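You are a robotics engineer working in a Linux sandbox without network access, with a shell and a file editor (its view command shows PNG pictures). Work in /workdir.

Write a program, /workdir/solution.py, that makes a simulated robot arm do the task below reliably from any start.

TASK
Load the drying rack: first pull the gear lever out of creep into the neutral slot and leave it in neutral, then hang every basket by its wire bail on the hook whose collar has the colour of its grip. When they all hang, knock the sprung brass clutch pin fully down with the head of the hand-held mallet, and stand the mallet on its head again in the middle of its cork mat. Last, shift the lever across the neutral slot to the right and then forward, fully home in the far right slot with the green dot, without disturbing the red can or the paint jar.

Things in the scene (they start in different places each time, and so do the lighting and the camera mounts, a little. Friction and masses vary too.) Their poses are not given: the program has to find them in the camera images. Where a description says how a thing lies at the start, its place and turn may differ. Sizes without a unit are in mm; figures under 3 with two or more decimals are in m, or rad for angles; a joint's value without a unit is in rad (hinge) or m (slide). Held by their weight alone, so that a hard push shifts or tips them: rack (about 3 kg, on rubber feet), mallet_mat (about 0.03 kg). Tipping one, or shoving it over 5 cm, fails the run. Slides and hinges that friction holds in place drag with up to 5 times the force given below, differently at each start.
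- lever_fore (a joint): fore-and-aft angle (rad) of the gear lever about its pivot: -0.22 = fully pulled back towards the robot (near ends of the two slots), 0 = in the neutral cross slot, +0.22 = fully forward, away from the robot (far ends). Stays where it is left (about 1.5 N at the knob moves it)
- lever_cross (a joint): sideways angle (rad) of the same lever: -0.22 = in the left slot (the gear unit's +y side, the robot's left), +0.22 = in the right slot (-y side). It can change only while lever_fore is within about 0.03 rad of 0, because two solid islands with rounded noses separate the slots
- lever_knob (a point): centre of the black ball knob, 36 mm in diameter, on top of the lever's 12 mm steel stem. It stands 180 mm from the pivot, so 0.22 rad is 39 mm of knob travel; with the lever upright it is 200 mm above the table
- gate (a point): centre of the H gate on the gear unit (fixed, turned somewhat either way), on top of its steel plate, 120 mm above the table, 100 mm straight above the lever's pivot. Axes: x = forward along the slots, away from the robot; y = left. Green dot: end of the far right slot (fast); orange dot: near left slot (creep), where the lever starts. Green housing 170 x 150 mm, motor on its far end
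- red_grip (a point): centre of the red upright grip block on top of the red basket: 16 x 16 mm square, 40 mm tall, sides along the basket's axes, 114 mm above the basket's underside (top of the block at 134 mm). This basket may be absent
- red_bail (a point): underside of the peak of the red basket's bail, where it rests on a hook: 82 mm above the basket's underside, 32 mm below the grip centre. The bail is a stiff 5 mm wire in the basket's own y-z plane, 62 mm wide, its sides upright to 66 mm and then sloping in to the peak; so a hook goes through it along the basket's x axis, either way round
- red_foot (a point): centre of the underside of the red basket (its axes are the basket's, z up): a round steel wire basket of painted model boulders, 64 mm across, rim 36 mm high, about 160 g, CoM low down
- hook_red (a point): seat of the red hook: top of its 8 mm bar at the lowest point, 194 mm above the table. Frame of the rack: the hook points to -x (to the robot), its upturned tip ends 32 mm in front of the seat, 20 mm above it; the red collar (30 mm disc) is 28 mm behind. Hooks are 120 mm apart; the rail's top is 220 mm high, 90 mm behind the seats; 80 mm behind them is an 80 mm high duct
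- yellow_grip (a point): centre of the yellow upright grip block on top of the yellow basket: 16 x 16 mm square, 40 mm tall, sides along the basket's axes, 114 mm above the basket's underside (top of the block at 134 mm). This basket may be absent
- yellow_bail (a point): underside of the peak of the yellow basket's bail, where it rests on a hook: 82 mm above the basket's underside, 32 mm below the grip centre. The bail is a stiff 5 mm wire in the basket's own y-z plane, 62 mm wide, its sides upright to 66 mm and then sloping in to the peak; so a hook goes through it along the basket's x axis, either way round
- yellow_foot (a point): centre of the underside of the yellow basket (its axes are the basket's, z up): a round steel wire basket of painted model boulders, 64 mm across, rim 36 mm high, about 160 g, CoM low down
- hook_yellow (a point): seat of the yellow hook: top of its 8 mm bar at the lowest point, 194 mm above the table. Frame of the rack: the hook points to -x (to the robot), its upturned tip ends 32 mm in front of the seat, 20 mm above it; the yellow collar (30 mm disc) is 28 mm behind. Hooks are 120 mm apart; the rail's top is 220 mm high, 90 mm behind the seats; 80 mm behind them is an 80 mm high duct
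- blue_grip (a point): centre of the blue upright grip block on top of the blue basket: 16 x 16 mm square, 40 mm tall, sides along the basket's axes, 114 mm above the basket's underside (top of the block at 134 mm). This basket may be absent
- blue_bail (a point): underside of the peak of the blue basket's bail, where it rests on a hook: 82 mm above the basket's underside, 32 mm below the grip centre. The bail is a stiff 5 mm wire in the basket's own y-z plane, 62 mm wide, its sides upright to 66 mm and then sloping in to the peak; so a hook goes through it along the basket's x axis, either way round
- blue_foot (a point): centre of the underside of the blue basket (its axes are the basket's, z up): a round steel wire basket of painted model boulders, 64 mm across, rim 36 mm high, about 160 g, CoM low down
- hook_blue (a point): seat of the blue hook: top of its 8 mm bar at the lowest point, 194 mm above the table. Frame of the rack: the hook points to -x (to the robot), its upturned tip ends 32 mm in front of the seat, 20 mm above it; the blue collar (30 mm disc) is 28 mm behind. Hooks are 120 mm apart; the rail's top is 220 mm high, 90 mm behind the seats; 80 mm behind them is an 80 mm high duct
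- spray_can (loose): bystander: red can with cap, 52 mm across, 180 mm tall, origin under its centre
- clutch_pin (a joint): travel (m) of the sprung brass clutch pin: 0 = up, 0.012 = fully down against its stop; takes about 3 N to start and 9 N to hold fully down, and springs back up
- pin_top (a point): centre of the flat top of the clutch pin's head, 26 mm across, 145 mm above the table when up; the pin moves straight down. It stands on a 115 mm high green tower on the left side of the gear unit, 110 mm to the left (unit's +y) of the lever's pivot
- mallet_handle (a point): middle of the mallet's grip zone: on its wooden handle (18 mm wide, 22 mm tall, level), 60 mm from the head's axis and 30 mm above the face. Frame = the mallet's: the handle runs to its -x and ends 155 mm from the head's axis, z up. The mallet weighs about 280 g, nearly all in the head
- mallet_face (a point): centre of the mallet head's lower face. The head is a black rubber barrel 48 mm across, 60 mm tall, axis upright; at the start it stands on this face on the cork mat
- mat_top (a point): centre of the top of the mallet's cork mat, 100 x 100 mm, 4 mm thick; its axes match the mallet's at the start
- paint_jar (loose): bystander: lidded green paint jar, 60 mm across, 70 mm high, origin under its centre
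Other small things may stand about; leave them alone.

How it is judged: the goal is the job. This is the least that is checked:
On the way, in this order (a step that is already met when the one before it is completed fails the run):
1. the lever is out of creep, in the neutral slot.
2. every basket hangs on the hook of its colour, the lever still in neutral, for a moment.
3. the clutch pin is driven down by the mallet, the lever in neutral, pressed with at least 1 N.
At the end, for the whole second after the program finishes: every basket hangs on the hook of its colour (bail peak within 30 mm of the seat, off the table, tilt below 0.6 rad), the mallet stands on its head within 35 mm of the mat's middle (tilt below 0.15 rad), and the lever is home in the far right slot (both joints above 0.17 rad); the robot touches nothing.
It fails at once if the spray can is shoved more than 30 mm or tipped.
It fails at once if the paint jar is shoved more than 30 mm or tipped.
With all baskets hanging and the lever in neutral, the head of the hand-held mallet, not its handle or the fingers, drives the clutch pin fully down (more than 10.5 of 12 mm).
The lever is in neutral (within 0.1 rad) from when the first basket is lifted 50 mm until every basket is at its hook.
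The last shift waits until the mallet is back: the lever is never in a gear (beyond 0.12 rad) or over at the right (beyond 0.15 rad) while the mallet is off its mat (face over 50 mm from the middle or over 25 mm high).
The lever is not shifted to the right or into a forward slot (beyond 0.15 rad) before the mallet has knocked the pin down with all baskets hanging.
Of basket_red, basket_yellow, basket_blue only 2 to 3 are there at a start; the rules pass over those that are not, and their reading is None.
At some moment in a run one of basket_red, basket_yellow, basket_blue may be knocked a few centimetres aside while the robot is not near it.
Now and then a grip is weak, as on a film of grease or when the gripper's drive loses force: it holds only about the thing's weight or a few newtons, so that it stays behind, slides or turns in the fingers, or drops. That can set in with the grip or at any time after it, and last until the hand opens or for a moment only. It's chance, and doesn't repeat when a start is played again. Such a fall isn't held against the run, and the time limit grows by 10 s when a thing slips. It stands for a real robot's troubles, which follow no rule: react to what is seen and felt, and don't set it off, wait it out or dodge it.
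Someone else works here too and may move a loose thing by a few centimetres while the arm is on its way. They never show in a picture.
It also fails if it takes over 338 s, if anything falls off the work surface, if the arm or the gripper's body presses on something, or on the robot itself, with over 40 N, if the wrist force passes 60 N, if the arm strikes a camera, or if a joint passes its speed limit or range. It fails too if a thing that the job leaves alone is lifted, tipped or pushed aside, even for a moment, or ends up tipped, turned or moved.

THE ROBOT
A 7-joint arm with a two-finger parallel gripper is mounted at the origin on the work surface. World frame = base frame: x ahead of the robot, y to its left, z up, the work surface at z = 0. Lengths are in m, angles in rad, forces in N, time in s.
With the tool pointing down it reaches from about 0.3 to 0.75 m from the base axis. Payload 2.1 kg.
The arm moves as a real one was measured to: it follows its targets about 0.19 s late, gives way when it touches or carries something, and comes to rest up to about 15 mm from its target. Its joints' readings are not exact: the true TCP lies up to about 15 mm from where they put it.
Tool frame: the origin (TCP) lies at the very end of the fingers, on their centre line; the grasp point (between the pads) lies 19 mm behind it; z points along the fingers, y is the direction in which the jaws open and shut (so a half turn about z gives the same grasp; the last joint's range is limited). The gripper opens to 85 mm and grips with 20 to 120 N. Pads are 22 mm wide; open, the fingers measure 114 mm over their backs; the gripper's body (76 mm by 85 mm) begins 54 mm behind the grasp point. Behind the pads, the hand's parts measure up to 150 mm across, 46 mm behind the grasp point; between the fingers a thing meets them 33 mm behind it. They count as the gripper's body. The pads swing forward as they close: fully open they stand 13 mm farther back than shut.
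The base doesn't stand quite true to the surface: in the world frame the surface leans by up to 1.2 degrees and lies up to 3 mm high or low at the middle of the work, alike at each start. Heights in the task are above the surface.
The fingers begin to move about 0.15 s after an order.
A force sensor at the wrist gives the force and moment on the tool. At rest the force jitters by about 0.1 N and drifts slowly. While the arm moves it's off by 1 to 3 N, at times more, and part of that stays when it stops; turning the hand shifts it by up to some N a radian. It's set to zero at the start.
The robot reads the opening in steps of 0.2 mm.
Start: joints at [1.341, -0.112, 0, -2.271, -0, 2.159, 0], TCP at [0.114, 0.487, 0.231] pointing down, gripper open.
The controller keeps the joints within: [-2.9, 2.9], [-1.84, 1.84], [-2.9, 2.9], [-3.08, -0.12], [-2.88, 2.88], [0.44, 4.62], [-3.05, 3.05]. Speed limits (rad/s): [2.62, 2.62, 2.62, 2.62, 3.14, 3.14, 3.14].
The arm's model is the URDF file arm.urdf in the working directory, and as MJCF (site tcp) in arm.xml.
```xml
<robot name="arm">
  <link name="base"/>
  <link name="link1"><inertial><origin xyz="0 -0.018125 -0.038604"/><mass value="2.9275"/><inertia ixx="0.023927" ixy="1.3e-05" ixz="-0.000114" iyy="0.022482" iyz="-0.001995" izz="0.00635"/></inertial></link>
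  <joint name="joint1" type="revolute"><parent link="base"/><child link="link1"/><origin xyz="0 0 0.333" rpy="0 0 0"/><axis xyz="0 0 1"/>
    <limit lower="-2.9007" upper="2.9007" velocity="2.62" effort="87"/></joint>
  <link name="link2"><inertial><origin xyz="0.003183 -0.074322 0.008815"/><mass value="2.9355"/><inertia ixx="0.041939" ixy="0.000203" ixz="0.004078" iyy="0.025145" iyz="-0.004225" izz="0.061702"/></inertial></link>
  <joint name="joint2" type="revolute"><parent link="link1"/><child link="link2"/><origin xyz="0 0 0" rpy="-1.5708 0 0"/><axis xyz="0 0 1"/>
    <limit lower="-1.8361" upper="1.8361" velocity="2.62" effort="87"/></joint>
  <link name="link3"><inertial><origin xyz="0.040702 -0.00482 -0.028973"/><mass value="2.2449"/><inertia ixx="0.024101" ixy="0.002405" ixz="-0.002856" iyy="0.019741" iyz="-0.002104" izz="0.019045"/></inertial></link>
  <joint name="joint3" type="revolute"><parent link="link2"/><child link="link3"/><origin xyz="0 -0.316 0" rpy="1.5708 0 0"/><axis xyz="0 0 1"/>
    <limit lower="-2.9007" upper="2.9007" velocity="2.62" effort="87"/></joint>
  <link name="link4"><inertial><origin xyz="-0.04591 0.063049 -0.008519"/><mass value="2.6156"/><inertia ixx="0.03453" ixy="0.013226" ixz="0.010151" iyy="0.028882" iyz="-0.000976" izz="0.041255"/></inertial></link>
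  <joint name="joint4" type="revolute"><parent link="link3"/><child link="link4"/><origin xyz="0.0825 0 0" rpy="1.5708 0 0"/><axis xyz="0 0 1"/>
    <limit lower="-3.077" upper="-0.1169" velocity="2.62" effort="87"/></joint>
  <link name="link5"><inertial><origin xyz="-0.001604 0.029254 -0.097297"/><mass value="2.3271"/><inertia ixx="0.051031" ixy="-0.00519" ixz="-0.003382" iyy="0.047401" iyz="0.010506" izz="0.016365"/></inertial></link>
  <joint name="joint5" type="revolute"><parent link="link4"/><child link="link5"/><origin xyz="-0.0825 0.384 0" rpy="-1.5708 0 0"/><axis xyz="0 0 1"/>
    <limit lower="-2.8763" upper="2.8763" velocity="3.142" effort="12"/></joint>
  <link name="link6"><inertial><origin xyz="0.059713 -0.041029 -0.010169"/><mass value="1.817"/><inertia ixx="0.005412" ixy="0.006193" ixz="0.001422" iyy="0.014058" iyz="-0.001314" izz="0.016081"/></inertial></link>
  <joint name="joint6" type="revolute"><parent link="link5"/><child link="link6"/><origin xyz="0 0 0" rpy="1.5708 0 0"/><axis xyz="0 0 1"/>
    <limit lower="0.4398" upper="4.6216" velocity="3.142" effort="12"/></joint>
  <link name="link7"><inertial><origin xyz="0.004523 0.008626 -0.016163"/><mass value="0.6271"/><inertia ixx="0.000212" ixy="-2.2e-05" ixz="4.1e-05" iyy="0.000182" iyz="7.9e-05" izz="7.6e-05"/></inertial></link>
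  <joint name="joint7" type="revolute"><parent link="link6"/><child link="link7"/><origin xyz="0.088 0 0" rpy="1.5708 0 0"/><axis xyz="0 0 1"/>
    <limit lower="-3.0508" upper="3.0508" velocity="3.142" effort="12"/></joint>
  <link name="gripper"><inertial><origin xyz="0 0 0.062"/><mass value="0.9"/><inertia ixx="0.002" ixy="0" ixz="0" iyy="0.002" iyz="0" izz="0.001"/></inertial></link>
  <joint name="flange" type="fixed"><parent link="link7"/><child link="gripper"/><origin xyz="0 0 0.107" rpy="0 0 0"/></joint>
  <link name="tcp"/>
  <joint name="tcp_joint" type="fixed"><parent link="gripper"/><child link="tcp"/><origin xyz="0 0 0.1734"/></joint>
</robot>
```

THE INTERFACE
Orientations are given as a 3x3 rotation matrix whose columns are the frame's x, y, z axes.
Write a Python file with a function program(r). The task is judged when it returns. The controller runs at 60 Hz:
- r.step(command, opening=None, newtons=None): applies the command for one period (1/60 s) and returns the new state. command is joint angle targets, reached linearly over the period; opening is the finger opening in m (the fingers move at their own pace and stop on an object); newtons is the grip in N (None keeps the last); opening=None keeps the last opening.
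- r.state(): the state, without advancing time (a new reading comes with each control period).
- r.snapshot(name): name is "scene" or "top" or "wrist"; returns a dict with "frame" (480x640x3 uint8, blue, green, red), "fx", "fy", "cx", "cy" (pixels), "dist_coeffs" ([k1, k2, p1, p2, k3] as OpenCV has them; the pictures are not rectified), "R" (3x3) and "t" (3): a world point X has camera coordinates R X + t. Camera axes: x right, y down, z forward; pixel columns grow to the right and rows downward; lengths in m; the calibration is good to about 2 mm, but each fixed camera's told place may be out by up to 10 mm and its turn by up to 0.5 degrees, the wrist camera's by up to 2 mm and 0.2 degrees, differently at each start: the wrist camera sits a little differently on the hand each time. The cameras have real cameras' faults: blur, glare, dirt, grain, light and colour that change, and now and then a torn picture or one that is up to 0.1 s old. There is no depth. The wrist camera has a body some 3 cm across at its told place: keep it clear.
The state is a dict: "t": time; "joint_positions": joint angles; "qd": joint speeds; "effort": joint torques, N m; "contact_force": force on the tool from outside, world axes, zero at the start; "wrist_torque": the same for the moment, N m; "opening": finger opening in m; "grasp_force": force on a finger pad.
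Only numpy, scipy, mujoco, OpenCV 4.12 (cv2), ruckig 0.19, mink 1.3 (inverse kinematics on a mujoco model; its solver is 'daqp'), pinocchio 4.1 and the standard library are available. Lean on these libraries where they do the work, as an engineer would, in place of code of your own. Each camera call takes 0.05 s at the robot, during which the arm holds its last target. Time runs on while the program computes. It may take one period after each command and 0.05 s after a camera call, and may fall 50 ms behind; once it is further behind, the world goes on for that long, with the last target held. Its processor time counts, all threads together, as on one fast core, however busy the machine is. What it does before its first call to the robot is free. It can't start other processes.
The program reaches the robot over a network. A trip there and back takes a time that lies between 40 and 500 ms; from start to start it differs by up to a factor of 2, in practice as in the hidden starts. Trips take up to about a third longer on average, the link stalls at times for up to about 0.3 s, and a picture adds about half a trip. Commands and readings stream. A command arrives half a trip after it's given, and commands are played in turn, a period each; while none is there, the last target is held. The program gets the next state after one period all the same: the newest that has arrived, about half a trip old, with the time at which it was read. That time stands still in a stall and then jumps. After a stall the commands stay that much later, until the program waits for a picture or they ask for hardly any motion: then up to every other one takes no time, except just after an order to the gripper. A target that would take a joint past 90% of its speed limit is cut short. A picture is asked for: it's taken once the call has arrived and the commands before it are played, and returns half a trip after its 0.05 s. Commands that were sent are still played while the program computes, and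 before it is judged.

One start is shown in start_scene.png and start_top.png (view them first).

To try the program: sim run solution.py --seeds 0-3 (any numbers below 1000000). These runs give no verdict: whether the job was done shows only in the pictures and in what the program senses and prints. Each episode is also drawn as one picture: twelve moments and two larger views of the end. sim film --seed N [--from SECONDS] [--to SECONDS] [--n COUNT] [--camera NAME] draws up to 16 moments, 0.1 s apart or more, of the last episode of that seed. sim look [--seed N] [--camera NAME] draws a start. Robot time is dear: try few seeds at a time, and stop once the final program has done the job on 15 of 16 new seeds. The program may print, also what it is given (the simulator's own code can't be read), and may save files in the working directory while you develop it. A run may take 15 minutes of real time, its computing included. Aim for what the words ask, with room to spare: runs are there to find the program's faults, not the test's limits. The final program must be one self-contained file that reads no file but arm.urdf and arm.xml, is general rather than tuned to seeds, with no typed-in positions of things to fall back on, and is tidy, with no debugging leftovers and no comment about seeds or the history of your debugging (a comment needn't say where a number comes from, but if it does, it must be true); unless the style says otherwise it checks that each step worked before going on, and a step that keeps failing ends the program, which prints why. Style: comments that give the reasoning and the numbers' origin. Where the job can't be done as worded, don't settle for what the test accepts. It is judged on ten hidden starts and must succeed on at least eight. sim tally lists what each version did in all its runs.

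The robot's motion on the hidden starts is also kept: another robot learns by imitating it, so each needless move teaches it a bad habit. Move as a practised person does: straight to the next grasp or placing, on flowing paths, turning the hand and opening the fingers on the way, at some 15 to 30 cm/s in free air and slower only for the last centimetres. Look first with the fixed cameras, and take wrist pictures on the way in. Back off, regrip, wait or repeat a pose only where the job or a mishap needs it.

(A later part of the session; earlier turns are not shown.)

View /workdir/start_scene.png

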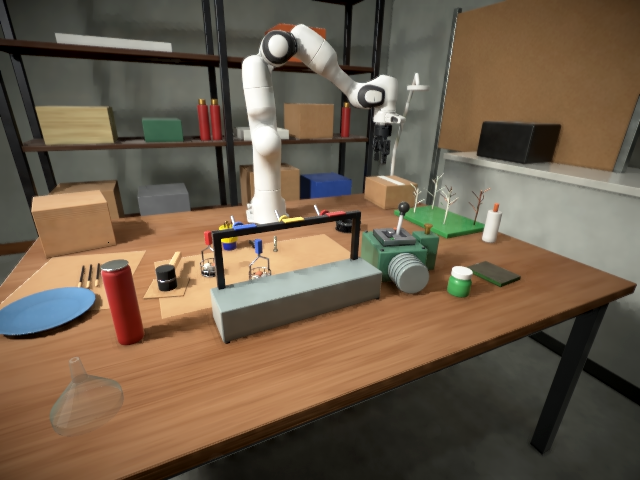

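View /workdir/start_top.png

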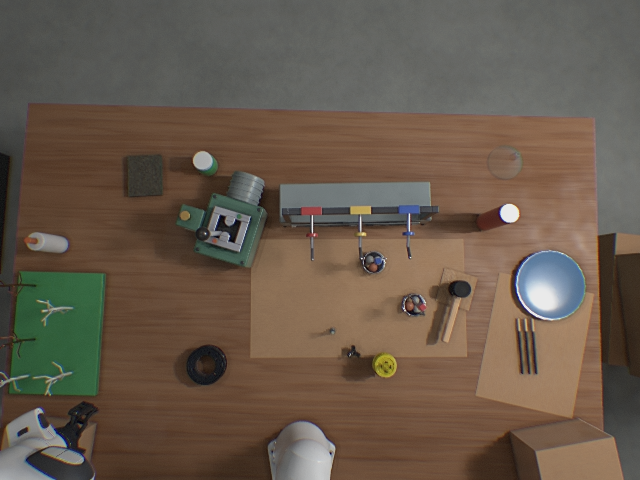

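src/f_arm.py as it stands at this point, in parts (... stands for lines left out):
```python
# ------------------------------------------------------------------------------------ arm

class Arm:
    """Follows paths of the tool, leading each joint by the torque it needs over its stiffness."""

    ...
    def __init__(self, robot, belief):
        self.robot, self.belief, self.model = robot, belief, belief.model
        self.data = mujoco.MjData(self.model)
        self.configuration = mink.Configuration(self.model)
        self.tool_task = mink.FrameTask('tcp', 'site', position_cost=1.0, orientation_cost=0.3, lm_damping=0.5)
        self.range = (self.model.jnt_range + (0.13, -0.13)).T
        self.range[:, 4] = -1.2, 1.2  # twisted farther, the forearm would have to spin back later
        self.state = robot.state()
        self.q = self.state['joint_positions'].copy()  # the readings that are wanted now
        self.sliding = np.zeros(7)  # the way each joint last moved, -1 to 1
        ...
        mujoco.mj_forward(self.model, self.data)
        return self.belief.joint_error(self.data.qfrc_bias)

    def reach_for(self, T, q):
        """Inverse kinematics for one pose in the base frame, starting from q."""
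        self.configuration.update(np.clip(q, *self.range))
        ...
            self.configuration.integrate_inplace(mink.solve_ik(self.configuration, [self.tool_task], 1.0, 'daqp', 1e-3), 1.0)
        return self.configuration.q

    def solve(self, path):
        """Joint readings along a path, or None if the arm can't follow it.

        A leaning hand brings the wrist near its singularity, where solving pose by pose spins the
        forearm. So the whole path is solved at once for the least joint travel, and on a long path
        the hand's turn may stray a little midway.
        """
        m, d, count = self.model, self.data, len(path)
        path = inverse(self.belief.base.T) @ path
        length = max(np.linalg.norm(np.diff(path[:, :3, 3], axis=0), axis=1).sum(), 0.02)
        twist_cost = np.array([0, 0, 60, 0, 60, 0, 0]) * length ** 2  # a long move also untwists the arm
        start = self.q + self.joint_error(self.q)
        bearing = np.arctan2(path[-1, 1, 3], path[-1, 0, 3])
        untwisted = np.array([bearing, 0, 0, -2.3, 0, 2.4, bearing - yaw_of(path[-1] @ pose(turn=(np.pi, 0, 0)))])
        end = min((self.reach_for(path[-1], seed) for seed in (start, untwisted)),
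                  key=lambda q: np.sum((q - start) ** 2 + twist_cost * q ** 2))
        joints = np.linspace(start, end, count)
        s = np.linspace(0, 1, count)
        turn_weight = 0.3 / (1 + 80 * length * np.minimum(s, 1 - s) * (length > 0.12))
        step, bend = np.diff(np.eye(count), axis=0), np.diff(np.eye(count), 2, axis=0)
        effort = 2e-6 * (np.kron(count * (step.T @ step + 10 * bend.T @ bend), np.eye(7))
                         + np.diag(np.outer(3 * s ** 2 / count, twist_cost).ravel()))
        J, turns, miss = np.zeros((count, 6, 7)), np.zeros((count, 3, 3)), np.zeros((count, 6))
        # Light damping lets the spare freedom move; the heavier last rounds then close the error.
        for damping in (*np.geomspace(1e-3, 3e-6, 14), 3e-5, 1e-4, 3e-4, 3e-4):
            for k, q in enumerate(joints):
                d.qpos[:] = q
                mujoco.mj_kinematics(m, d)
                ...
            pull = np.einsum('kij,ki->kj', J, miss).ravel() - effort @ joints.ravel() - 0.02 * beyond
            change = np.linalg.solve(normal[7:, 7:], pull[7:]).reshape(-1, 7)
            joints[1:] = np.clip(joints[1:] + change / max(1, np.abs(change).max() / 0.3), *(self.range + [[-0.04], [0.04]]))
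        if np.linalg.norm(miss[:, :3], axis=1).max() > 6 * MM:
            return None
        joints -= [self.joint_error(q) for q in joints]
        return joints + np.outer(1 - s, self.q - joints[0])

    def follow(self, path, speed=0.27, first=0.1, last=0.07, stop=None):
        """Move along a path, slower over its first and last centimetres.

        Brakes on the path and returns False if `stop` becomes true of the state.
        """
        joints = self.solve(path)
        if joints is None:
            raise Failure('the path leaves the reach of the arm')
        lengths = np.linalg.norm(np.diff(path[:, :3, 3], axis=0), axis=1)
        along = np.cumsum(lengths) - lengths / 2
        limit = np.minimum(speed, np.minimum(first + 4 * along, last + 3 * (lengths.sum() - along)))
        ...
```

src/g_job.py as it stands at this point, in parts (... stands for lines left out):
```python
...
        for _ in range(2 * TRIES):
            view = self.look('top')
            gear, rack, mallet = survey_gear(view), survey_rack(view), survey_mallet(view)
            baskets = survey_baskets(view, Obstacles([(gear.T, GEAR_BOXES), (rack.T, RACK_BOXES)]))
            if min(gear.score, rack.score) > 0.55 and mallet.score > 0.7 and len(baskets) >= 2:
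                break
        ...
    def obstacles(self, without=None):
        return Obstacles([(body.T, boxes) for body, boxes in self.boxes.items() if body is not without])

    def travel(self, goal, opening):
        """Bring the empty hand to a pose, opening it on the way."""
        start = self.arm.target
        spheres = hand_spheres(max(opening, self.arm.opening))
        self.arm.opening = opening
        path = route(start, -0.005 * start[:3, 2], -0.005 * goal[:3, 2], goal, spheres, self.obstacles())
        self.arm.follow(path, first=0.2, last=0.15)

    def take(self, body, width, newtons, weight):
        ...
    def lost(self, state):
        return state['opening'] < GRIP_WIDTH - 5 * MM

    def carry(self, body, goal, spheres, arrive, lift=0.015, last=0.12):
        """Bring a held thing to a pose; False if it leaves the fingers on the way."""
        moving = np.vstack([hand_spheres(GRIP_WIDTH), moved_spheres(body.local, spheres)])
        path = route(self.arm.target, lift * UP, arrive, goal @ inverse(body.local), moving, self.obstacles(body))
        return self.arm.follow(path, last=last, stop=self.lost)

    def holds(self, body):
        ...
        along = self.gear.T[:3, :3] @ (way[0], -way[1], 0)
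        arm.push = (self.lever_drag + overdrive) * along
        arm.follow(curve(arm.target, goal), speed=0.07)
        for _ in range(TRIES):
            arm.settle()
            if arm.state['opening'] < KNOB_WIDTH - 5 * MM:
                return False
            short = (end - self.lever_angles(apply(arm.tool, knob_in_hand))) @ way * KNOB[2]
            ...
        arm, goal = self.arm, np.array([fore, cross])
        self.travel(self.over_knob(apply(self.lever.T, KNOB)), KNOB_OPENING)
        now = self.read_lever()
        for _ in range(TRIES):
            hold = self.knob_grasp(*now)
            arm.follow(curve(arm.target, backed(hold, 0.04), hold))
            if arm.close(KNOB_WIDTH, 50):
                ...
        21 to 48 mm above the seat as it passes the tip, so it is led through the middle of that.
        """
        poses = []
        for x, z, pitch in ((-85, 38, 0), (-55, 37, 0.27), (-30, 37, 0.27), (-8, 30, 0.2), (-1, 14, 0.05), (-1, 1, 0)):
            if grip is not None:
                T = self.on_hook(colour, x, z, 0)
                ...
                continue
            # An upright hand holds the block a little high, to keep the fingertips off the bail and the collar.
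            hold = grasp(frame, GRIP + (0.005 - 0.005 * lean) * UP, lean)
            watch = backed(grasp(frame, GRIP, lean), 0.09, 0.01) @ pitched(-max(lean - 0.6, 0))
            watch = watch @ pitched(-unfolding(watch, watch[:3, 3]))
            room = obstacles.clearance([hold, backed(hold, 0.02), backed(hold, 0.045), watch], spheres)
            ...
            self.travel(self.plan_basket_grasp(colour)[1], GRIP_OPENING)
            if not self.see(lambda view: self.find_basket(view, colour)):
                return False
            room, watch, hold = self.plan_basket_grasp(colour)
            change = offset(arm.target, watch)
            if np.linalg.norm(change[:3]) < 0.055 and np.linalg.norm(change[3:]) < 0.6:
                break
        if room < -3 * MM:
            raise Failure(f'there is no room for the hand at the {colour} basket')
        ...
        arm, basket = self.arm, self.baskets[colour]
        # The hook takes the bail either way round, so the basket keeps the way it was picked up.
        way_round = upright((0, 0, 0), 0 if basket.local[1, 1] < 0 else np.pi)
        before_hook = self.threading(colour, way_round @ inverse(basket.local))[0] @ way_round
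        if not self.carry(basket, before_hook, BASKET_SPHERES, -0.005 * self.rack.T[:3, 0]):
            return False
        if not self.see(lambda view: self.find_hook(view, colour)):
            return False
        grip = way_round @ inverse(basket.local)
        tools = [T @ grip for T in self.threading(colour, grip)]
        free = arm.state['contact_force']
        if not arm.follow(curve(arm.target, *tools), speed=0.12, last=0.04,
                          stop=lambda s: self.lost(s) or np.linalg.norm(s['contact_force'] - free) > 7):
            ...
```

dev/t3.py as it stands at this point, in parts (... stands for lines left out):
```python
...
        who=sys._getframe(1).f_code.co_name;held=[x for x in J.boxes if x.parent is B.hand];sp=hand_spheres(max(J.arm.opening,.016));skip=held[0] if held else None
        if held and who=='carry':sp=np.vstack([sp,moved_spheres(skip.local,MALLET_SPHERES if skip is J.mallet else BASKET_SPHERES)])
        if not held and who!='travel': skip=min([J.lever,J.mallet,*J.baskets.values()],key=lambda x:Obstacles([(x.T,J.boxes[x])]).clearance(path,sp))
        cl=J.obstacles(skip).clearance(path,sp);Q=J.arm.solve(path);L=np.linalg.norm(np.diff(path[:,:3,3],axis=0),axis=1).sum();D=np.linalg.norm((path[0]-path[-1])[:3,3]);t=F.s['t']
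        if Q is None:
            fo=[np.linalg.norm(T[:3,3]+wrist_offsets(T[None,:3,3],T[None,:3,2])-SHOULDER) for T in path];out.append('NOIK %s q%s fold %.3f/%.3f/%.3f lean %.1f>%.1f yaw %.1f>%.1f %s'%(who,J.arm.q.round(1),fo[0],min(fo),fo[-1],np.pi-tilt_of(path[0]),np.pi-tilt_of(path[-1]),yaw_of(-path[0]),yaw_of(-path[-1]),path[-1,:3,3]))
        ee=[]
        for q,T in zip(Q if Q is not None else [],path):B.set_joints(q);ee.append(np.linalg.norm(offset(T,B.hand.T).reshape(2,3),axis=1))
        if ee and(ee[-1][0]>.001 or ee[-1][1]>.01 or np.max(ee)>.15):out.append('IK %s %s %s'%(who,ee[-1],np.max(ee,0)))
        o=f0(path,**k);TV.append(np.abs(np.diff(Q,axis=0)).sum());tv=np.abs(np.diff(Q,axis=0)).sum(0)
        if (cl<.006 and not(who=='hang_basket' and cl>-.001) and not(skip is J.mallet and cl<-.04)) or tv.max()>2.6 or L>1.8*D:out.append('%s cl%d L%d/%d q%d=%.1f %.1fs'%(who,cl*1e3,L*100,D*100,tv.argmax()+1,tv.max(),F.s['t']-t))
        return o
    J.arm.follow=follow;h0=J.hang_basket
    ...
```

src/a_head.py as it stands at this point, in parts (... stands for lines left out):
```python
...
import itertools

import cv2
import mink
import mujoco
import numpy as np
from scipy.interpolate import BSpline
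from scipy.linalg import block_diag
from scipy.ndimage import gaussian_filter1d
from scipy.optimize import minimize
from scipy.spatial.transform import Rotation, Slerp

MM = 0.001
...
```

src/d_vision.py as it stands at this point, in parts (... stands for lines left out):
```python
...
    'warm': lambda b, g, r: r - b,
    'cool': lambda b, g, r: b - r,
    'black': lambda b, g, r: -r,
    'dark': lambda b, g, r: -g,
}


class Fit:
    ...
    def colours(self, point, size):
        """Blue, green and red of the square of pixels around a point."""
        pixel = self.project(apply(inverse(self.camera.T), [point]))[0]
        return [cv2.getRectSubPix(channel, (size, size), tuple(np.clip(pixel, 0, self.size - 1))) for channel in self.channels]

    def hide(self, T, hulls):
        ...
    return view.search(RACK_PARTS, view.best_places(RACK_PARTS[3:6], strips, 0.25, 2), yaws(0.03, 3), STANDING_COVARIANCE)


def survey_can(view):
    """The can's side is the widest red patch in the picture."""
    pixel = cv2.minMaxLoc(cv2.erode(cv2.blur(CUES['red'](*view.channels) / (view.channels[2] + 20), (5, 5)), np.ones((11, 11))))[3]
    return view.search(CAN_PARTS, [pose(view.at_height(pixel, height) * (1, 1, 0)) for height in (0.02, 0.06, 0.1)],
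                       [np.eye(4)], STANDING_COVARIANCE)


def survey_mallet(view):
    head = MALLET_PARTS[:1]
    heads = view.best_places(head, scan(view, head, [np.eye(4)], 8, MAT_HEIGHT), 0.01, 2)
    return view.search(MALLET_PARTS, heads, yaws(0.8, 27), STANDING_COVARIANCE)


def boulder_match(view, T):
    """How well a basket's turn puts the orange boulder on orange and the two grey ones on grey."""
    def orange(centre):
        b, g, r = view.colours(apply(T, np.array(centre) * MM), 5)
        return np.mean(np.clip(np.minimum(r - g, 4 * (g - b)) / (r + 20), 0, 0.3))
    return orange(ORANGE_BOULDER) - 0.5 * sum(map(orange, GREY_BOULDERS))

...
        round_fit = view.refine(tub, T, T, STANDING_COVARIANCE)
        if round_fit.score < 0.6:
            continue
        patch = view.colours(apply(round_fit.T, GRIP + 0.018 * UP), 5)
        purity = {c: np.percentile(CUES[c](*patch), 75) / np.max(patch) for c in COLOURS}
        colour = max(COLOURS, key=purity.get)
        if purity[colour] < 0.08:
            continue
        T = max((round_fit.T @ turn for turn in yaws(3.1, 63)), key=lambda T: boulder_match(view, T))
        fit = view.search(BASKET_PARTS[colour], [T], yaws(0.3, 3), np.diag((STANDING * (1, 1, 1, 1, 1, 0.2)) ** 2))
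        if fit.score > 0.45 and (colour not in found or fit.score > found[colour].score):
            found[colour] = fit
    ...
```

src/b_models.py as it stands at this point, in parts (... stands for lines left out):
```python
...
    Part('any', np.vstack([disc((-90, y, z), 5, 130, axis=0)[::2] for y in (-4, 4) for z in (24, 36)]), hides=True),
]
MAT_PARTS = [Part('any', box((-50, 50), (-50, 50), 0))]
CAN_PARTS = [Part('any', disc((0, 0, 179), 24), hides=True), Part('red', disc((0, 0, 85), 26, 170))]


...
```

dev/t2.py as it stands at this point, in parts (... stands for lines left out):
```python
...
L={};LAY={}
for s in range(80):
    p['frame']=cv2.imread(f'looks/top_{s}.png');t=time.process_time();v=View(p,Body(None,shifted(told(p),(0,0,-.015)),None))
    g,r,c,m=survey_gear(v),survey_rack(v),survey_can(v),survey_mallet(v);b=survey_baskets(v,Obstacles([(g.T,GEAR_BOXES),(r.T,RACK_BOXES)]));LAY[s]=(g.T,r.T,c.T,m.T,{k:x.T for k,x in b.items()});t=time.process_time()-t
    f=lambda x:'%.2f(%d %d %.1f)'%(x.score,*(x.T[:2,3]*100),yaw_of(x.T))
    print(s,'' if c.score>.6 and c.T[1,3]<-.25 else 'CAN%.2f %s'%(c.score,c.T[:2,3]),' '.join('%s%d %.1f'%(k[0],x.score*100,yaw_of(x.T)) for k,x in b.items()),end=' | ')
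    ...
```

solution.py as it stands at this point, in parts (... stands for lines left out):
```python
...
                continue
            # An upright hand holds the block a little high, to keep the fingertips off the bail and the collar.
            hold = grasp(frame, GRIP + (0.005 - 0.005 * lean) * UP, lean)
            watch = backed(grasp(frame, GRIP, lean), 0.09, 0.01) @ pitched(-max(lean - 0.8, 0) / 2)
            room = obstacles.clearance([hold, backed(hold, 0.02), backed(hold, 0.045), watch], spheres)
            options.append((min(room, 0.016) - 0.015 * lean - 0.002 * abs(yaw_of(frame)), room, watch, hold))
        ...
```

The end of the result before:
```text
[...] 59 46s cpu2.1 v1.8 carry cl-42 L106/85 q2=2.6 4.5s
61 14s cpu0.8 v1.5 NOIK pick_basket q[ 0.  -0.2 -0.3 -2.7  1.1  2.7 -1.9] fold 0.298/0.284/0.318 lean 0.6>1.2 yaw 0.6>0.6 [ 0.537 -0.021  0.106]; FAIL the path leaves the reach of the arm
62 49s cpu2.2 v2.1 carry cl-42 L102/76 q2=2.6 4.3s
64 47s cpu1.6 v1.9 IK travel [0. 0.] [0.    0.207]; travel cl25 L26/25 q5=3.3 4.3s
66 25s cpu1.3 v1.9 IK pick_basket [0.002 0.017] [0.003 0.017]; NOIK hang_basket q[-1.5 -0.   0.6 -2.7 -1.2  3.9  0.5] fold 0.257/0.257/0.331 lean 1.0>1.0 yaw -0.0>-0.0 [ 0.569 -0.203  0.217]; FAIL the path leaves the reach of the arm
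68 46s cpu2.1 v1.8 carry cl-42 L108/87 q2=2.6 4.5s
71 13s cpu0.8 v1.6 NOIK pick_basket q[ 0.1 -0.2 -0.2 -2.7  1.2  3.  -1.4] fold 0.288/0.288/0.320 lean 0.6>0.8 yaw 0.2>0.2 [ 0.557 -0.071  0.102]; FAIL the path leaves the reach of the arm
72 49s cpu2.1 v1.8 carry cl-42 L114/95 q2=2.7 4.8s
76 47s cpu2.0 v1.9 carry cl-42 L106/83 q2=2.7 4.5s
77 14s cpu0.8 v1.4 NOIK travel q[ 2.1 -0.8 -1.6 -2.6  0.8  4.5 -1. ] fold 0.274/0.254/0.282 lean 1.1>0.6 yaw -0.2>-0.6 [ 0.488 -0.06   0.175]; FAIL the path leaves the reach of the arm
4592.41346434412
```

```bash
cd /workdir; export OMP_NUM_THREADS=1; python - <<'E'
f='src/f_arm.py';s=open(f).read()
s=s.replace("        self.range[:, 4] = -1.2, 1.2  # twisted farther, the forearm would have to spin back later\n","")
a=s.index("    def solve(self, path):");b=s.index("        s = np.linspace(0, 1, count)\n")
s=s[:a]+'''    def solve(self, path):
        """Joint readings along a path, or None if the arm can't follow it."""
        path = inverse(self.belief.base.T) @ path
        length = max(np.linalg.norm(np.diff(path[:, :3, 3], axis=0), axis=1).sum(), 0.02)
        twist_cost = np.array([0, 0, 10, 0, 40, 0, 0]) * length ** 2  # a long move also untwists the arm
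        start = self.q + self.joint_error(self.q)
        bearing = np.arctan2(path[-1, 1, 3], path[-1, 0, 3])
        hand = path[-1] @ pose(turn=(np.pi, 0, 0))
        seeds = [np.array([bearing - swivel, -0.3, swivel, -2.4, 0, 2.2 + tilt_of(hand), bearing - yaw_of(hand)])
                 for swivel in ((0, -1.2, 1.2) if tilt_of(hand) > 0.5 else (0,))]
        ends = [self.reach_for(path[-1], seed) for seed in [start] + seeds]
        for end in sorted(ends, key=lambda q: np.sum((q - start) ** 2 + twist_cost * q ** 2)):
            joints = self.relax(np.linspace(start, end, len(path)), path, length, twist_cost)
            if joints is not None:
                joints -= [self.joint_error(q) for q in joints]
                return joints
        return None

    def relax(self, joints, path, length, twist_cost):
        """Pull a guessed joint path onto the tool's path, with the least joint travel.

        A leaning hand brings the wrist near its singularity, where solving pose by pose spins the
        forearm. So the whole path is solved at once, and on a long one the hand's turn may stray midway.
        """
        m, d, count = self.model, self.data, len(path)
'''+s[b:]
s=s.replace('''        if np.linalg.norm(miss[:, :3], axis=1).max() > 6 * MM:
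            return None
        joints -= [self.joint_error(q) for q in joints]
        return joints + np.outer(1 - s, self.q - joints[0])
''','''        return joints if np.linalg.norm(miss, axis=1).max() < 5 * MM else None
''')
s=s.replace("last=0.07, stop=None):","last=0.07, stop=None, then=None):").replace('''becomes true of the state.
        """
        joints = self.solve(path)
        if joints is None:
            raise Failure('the path leaves the reach of the arm')
''','''becomes true of the state. The arm
        arrives in a posture that suits the pose `then`, where it is to go next.
        """
        joints = self.solve(path if then is None else np.vstack([path, curve(path[-1], then)[2::2]]))
        if joints is None:
            raise Failure('the path leaves the reach of the arm')
        joints = joints[:len(path)]
''')
open(f,'w').write(s)
f='src/g_job.py';s=open(f).read()
s=s.replace("def travel(self, goal, opening):","def travel(self, goal, opening, then=None):").replace("first=0.2, last=0.15)","first=0.2, last=0.15, then=then)")
s=s.replace("lift=0.015, last=0.12):","lift=0.015, last=0.12, then=None):").replace("last=last, stop=self.lost)","last=last, stop=self.lost, then=then)")
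s=s.replace("""        for _ in range(TRIES):
            self.travel(self.plan_basket_grasp(colour)[1], GRIP_OPENING)
""","""        room, watch, hold = self.plan_basket_grasp(colour)
        for _ in range(TRIES):
            self.travel(watch, GRIP_OPENING, then=hold)
""")
s=s.replace("""        before_hook = self.threading(colour, way_round @ inverse(basket.local))[0] @ way_round
        if not self.carry(basket, before_hook, BASKET_SPHERES, -0.005 * self.rack.T[:3, 0]):""","""        grip = way_round @ inverse(basket.local)
        before, *_, seated = self.threading(colour, grip)
        if not self.carry(basket, before @ way_round, BASKET_SPHERES, np.zeros(3), then=seated @ grip):""")
open(f,'w').write(s)
s=open('dev/t3.py').read()
s=s.replace("Q=J.arm.solve(path);","Q=J.arm.solve(path if k.get('then') is None else np.vstack([path,curve(path[-1],k['then'])[2::2]]));Q=Q if Q is None else Q[:len(path)];").replace("tv.max()>2.6","tv.max()>1.3+4*L")
open('dev/t3.py','w').write(s)
E
python dev/t3.py | cut -c1-220; python -c "
import cv2,numpy as np
cv2.imwrite('m1.png',np.hstack([cv2.resize(cv2.imread(f'looks/top_{i}.png')[160:340,260:520],None,fx=2,fy=2,interpolation=cv2.INTER_CUBIC) for i in (72,47)]))"
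```

View /workdir/m1.png

```text
0 42s cpu2.6 v2.2 IK carry [0.002 0.012] [0.002 0.03 ]; IK travel [0.002 0.009] [0.002 0.021]; NOIK stroke q[ 1.3  0.7 -1.1 -1.8 -2.2  4.4  2.6] fold 0.420/0.420/0.515 lean 0.2>0.3 yaw 0.4>0.4 [0.438 0.312 0.172]; FAIL t
3 45s cpu1.8 v1.9 IK travel [0.    0.079] [0.    0.111]; IK carry [0.    0.013] [0.    0.048]
4 39s cpu1.9 v2.0 IK travel [0.    0.021] [0.    0.021]
5 52s cpu2.3 v1.8 IK travel [0.    0.124] [0.    0.127]; hang_basket cl3 L10/9 q7=3.4 3.4s
9 11s cpu0.9 v2.1 IK travel [0.    0.159] [0.    0.178]; pick_basket cl19 L13/8 q6=3.0 3.3s; NOIK carry q[ 0.1  0.6 -0.8 -2.6 -1.   4.3  0.4] fold 0.286/0.249/0.249 lean 0.9>0.5 yaw 0.2>-0.1 [0.428 0.021 0.245]; FAIL the
11 38s cpu2.0 v1.7 IK travel [0.001 0.013] [0.001 0.013]
15 42s cpu1.8 v2.2 IK travel [0.001 0.012] [0.001 0.012]; hang_basket cl3 L10/9 q7=3.2 3.1s
21 48s cpu2.4 v2.5 IK travel [0.    0.013] [0.    0.013]; pick_basket cl15 L13/8 q6=1.9 2.1s
23 40s cpu1.9 v1.7 IK travel [0.    0.051] [0.    0.051]
26 39s cpu2.0 v1.4 IK travel [0.    0.024] [0.    0.157]
28 20s cpu1.5 v1.8 travel cl1 L41/40 q4=1.3 2.0s; FAIL there is no room for the hand at the red basket
29 46s cpu2.4 v1.8 carry cl19 L16/15 q7=2.1 2.3s
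40 50s cpu2.7 v2.6 IK travel [0.001 0.022] [0.001 0.022]; carry cl2 L27/16 q3=2.3 2.6s
41 11s cpu0.9 v1.7 IK travel [0.001 0.016] [0.001 0.016]; IK carry [0.   0.01] [0.   0.01]; NOIK hang_basket q[-1.2 -0.3  0.5 -2.7 -1.4  3.6  1.1] fold 0.255/0.255/0.335 lean 0.8>0.8 yaw -0.1>-0.1 [ 0.578 -0.143  0.215];
46 42s cpu1.9 v2.6 IK travel [0.    0.072] [0.    0.072]
50 48s cpu2.5 v2.0 IK travel [0.001 0.026] [0.001 0.026]; IK carry [0.001 0.016] [0.001 0.016]
61 48s cpu2.3 v2.2 IK travel [0.001 0.022] [0.001 0.022]; IK carry [0.001 0.026] [0.001 0.026]
62 48s cpu2.6 v1.9 IK travel [0.    0.059] [0.    0.059]; IK carry [0.001 0.029] [0.001 0.029]
64 45s cpu2.0 v2.4 IK travel [0.001 0.015] [0.001 0.036]; IK travel [0.    0.003] [0.   0.21]; travel cl25 L26/25 q5=3.2 4.0s
66 27s cpu1.9 v2.0 IK travel [0.    0.052] [0.    0.124]; hang_basket cl4 L10/9 q7=2.2 2.3s; NOIK travel q[-0.3  0.  -0.5 -2.6 -1.1  3.9  0.5] fold 0.295/0.291/0.485 lean 1.0>0.0 yaw -0.0>0.1 [ 0.435 -0.364  0.125]; FAIL
67 41s cpu1.9 v1.7 IK travel [0.    0.053] [0.    0.053]; IK carry [0.001 0.019] [0.001 0.12 ]; carry cl16 L26/25 q5=3.0 3.9s
69 47s cpu2.5 v2.0 IK travel [0.    0.074] [0.    0.074]; IK carry [0.    0.018] [0.    0.058]
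71 40s cpu1.9 v1.9 IK travel [0.    0.107] [0.    0.107]
77 49s cpu2.5 v1.9 IK travel [0.    0.113] [0.    0.113]; IK carry [0.   0.03] [0.   0.05]; IK travel [0.    0.012] [0.    0.012]
4890.754254639049
```

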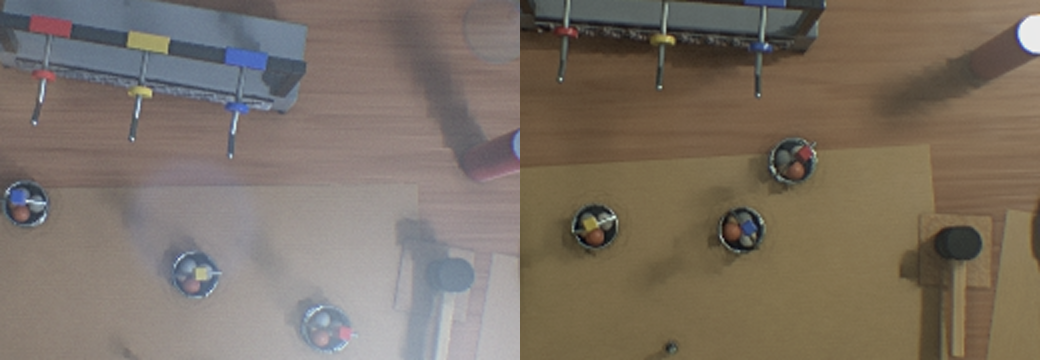

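```bash
cd /workdir; export OMP_NUM_THREADS=1; python - <<'E'
f='src/f_arm.py';s=open(f).read()
a=s.index("    def reach_for(");b=s.index("    def relax(")
s=s[:a]+'''    def solve(self, path):
        """Joint readings along a path, or None if the arm can't follow it.

        A leaning hand brings the wrist near its singularity, where solving pose by pose spins the
        forearm. So the postures are chosen for the whole path at once, by dynamic programming.
        """
        path = inverse(self.belief.base.T) @ path
        length = max(np.linalg.norm(np.diff(path[:, :3, 3], axis=0), axis=1).sum(), 0.02)
        twist_cost = np.array([0, 0, 15, 0, 25, 0, 0]) * length ** 2  # a long move also untwists the arm
        knots = np.linspace(0, len(path) - 1, 7).round().astype(int)
        chains, costs = (self.q + self.joint_error(self.q))[None, None], np.zeros(1)
        for k in knots[1:]:
            options = postures(path[k])
            beyond = np.abs(options - np.clip(options, *self.range)).sum(1)
            options, beyond = options[beyond < 0.1], beyond[beyond < 0.1]
            if not len(options):
                return None
            total = costs[:, None] + len(knots) * cdist(chains[:, -1], options, 'sqeuclidean')
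            costs = total.min(0) + 20 * beyond + 3 * (k / knots[-1]) ** 2 / len(knots) * options ** 2 @ twist_cost
            chains = np.concatenate([chains[total.argmin(0)], options[:, None]], axis=1)
        guess = np.array([np.interp(np.arange(len(path)), knots, q) for q in chains[costs.argmin()].T]).T
        joints = self.relax(guess, path, length, twist_cost)
        return None if joints is None else joints - [self.joint_error(q) for q in joints]

'''+s[b:]
a=s.index('''        """Pull a guessed''');b=s.index("        m, d, count =")
s=s[:a]+'''        """Pull a rough joint path onto the tool's path and smooth it. Midway on a long path the hand's turn may stray."""
'''+s[b:]
s=s.replace("        self.configuration = mink.Configuration(self.model)\n","").replace("        self.tool_task = mink.FrameTask('tcp', 'site', position_cost=1.0, orientation_cost=0.3, lm_damping=0.5)\n","")
s=s.replace("class Arm:",'''def postures(T):
    """The elbow-up joint angles that give a tool pose, for a sweep of the last joint. Lengths are from arm.urdf."""
    upper, fore, crank, quarter = 0.316, 0.384, 0.0825, np.pi / 2

    def link(twist, angles):
        return Rotation.from_euler('XZ', np.c_[np.full(len(angles), twist), angles]).as_matrix()

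    q7 = np.tile(np.arange(-2.9, 2.9, 0.02), 2)
    R6 = T[:3, :3] @ link(quarter, q7).mT
    spoke = (SHOULDER - apply(T, -0.2804 * UP)) @ R6 + (0.088, 0, 0)  # wrist to shoulder, in link 6's frame
    a, b = np.hypot(upper, crank), np.hypot(fore, crank)
    with np.errstate(invalid='ignore'):
        q4 = (np.arccos((a * a + b * b - (spoke ** 2).sum(1)) / (2 * a * b))
              - np.pi - np.arctan(crank / upper) - np.arctan(crank / fore))
        across, along = crank - crank * np.cos(q4) - upper * np.sin(q4), crank * np.sin(q4) - upper * np.cos(q4) - fore
        q5 = np.arcsin(spoke[:, 2] / across)
    q5 = np.where(np.arange(len(q5)) < len(q5) // 2, q5, np.copysign(np.pi, q5) - q5)
    q6 = (np.arctan2(along, across * np.cos(q5)) - np.arctan2(spoke[:, 1], spoke[:, 0])) % (2 * np.pi)
    real = np.isfinite(q6)
    outer = np.c_[q4, q5, q6, q7][real]
    R3 = R6[real] @ (link(quarter, q4[real]) @ link(-quarter, q5[real]) @ link(quarter, q6[real])).mT
    return np.vstack([np.c_[np.arctan2(side * R3[:, 1, 2], side * R3[:, 0, 2]), side * np.arccos(R3[:, 2, 2].clip(-1, 1)),
                            np.arctan2(side * R3[:, 2, 1], -side * R3[:, 2, 0]), outer] for side in (1, -1)])


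class Arm:''')
open(f,'w').write(s)
f='src/a_head.py';s=open(f).read();open(f,'w').write(s.replace("import mink\n","").replace("from scipy.spatial.tr","from scipy.spatial.distance import cdist\nfrom scipy.spatial.tr"))
f='src/g_job.py';s=open(f).read()
s=s.replace("pitched(-max(lean - 0.6, 0))","pitched(-max(lean - 0.8, 0) / 2)")
s=s.replace("""        for x, z, pitch in ((-85, 38, 0), (-55""","""        # At first the hand keeps a lean of 0.3 rad or more, so that the camera sees the hooks.
        first = 0 if grip is None else np.clip(np.pi - tilt_of(grip) - 0.3, 0, 0.27)
        for x, z, pitch in ((-85, 38, first), (-55""")
s=s.replace("""survey_baskets(view, Obstacles([(gear.T, GEAR_BOXES), (rack.T, RACK_BOXES)]))""","""survey_baskets(view, Obstacles([(gear.T, GEAR_BOXES), (rack.T, RACK_BOXES), (mallet.T, MALLET_BOXES)]))""")
open(f,'w').write(s)
f='src/d_vision.py';s=open(f).read()
s=s.replace("def boulder_match(view, T):","def boulder_match(view, T, black):").replace("np.array(centre) * MM), 5)\n","np.array(centre) * MM), 5) - black\n").replace("return [cv2.getRectSubPix(channel, (size, size), tuple(np.clip(pixel, 0, self.size - 1))) for channel in self.channels]","return np.array([cv2.getRectSubPix(c, (size, size), tuple(np.clip(pixel, 0, self.size - 1))) for c in self.channels])")
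a=s.index("        patch = view.colours(apply(round_fit.T");b=s.index("        fit = view.search(BASKET_PARTS[colour]")
s=s[:a]+'''        # The tub's floor is black, so its darkest pixels show the veil that glare adds.
        black = np.percentile(view.colours(apply(round_fit.T, 0.015 * UP), 17), 5, axis=(1, 2), keepdims=True)
        patch = view.colours(apply(round_fit.T, GRIP + 0.018 * UP), 5) - black
        purity = {c: np.percentile(CUES[c](*patch), 75) / (np.abs(patch).max() + 40) for c in COLOURS}
        colour = max(COLOURS, key=purity.get)
        if purity[colour] < 0.08:
            continue
        T = max((round_fit.T @ turn for turn in yaws(3.1, 63)), key=lambda T: boulder_match(view, T, black))
        DBG.append((round(float(purity[colour]),2),round(float(boulder_match(view, T, black)),2))) #DBG
        if boulder_match(view, T, black) < 0.06:
            continue
'''+s[b:]
s=s.replace("/ (r + 20), 0, 0.3","/ (np.abs(r) + 40), 0, 0.3")
a=s.index("def survey_can");b=s.index("def survey_mallet")
s=s[:a]+'''def survey_can(view):
    """A bright cap with a red side below it."""
    caps = view.best_places(CAN_PARTS, scan(view, CAN_PARTS[:1], [np.eye(4)], 8), 0.01, 3)
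    return max((view.refine(CAN_PARTS, T, T, STANDING_COVARIANCE) for T in caps), key=lambda fit: fit.part_scores.prod())


'''+s[b:]
s=s.replace("    'dark': lambda b, g, r: -g,\n","    'dark': lambda b, g, r: -g,\n    'light': lambda b, g, r: b,\n")
open(f,'w').write(s)
f='src/b_models.py';s=open(f).read();open(f,'w').write(s.replace("Part('any', disc((0, 0, 179)","Part('light', disc((0, 0, 179)").replace("Part('red', disc((0, 0, 85)","Part('not green', disc((0, 0, 85)"))
s=open('dev/t2.py').read();open('dev/t2.py','w').write(s.replace("(r.T,RACK_BOXES)]","(r.T,RACK_BOXES),(m.T,MALLET_BOXES)]").replace("L={};","DBG=[];L={};")+"print('\\nDBG',sorted(DBG)[:12],sorted(DBG,key=lambda x:x[1])[:12]);print('N',''.join(str(len(l[4])) for l in LAY.values()))\n")
E
python dev/t2.py > /tmp/t2.txt; tail -2 /tmp/t2.txt; grep -o '[0-9]* CAN0[^]]*' /tmp/t2.txt; sed -i '/#DBG/d' src/d_vision.py; sed -i 's/ee\[-1\]\[0\]>.001 or ee\[-1\]\[1\]>.01 or np.max(ee)>.15/ee[-1][0]>.002 or ee[-1][1]>(.015 if k.get("then") is None else .15) or np.max(ee)>.2/' dev/t3.py; python dev/t3.py | cut -c1-220
```

```text
DBG [(0.08, 0.0), (0.08, 0.0), (0.08, 0.0), (0.09, 0.0), (0.1, 0.0), (0.11, 0.0), (0.11, 0.0), (0.12, 0.0), (0.12, 0.0), (0.13, 0.0), (0.13, 0.0), (0.13, 0.0)] [(0.31, 0.0), (0.14, 0.0), (0.33, 0.0), (0.18, 0.0), (0.18, 0.0), (0.26, 0.0), (0.14, 0.0), (0.23, 0.0), (0.14, 0.0), (0.48, 0.0), (0.3, 0.0), (0.35, 0.0)]
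N 33322333323222322333233233232323222233233233322322333322332323322332332233233323
5 51s cpu2.5 v2.3 travel cl24 L31/30 q6=2.6 3.1s
14 6s cpu0.5 v2.0 FAIL there is no room for the hand at the red basket
15 42s cpu1.9 v1.7 carry cl9 L20/17 q7=2.2 2.3s
21 48s cpu2.5 v2.3 pick_basket cl15 L13/8 q6=1.9 2.1s
40 51s cpu2.5 v2.5 carry cl3 L27/15 q3=2.1 2.5s
55 42s cpu1.9 v2.0 stroke cl34 L3/3 q1=1.6 2.0s
77 47s cpu2.7 v2.1 carry cl5 L34/26 q6=1.7 2.4s
5532.441477537202
```

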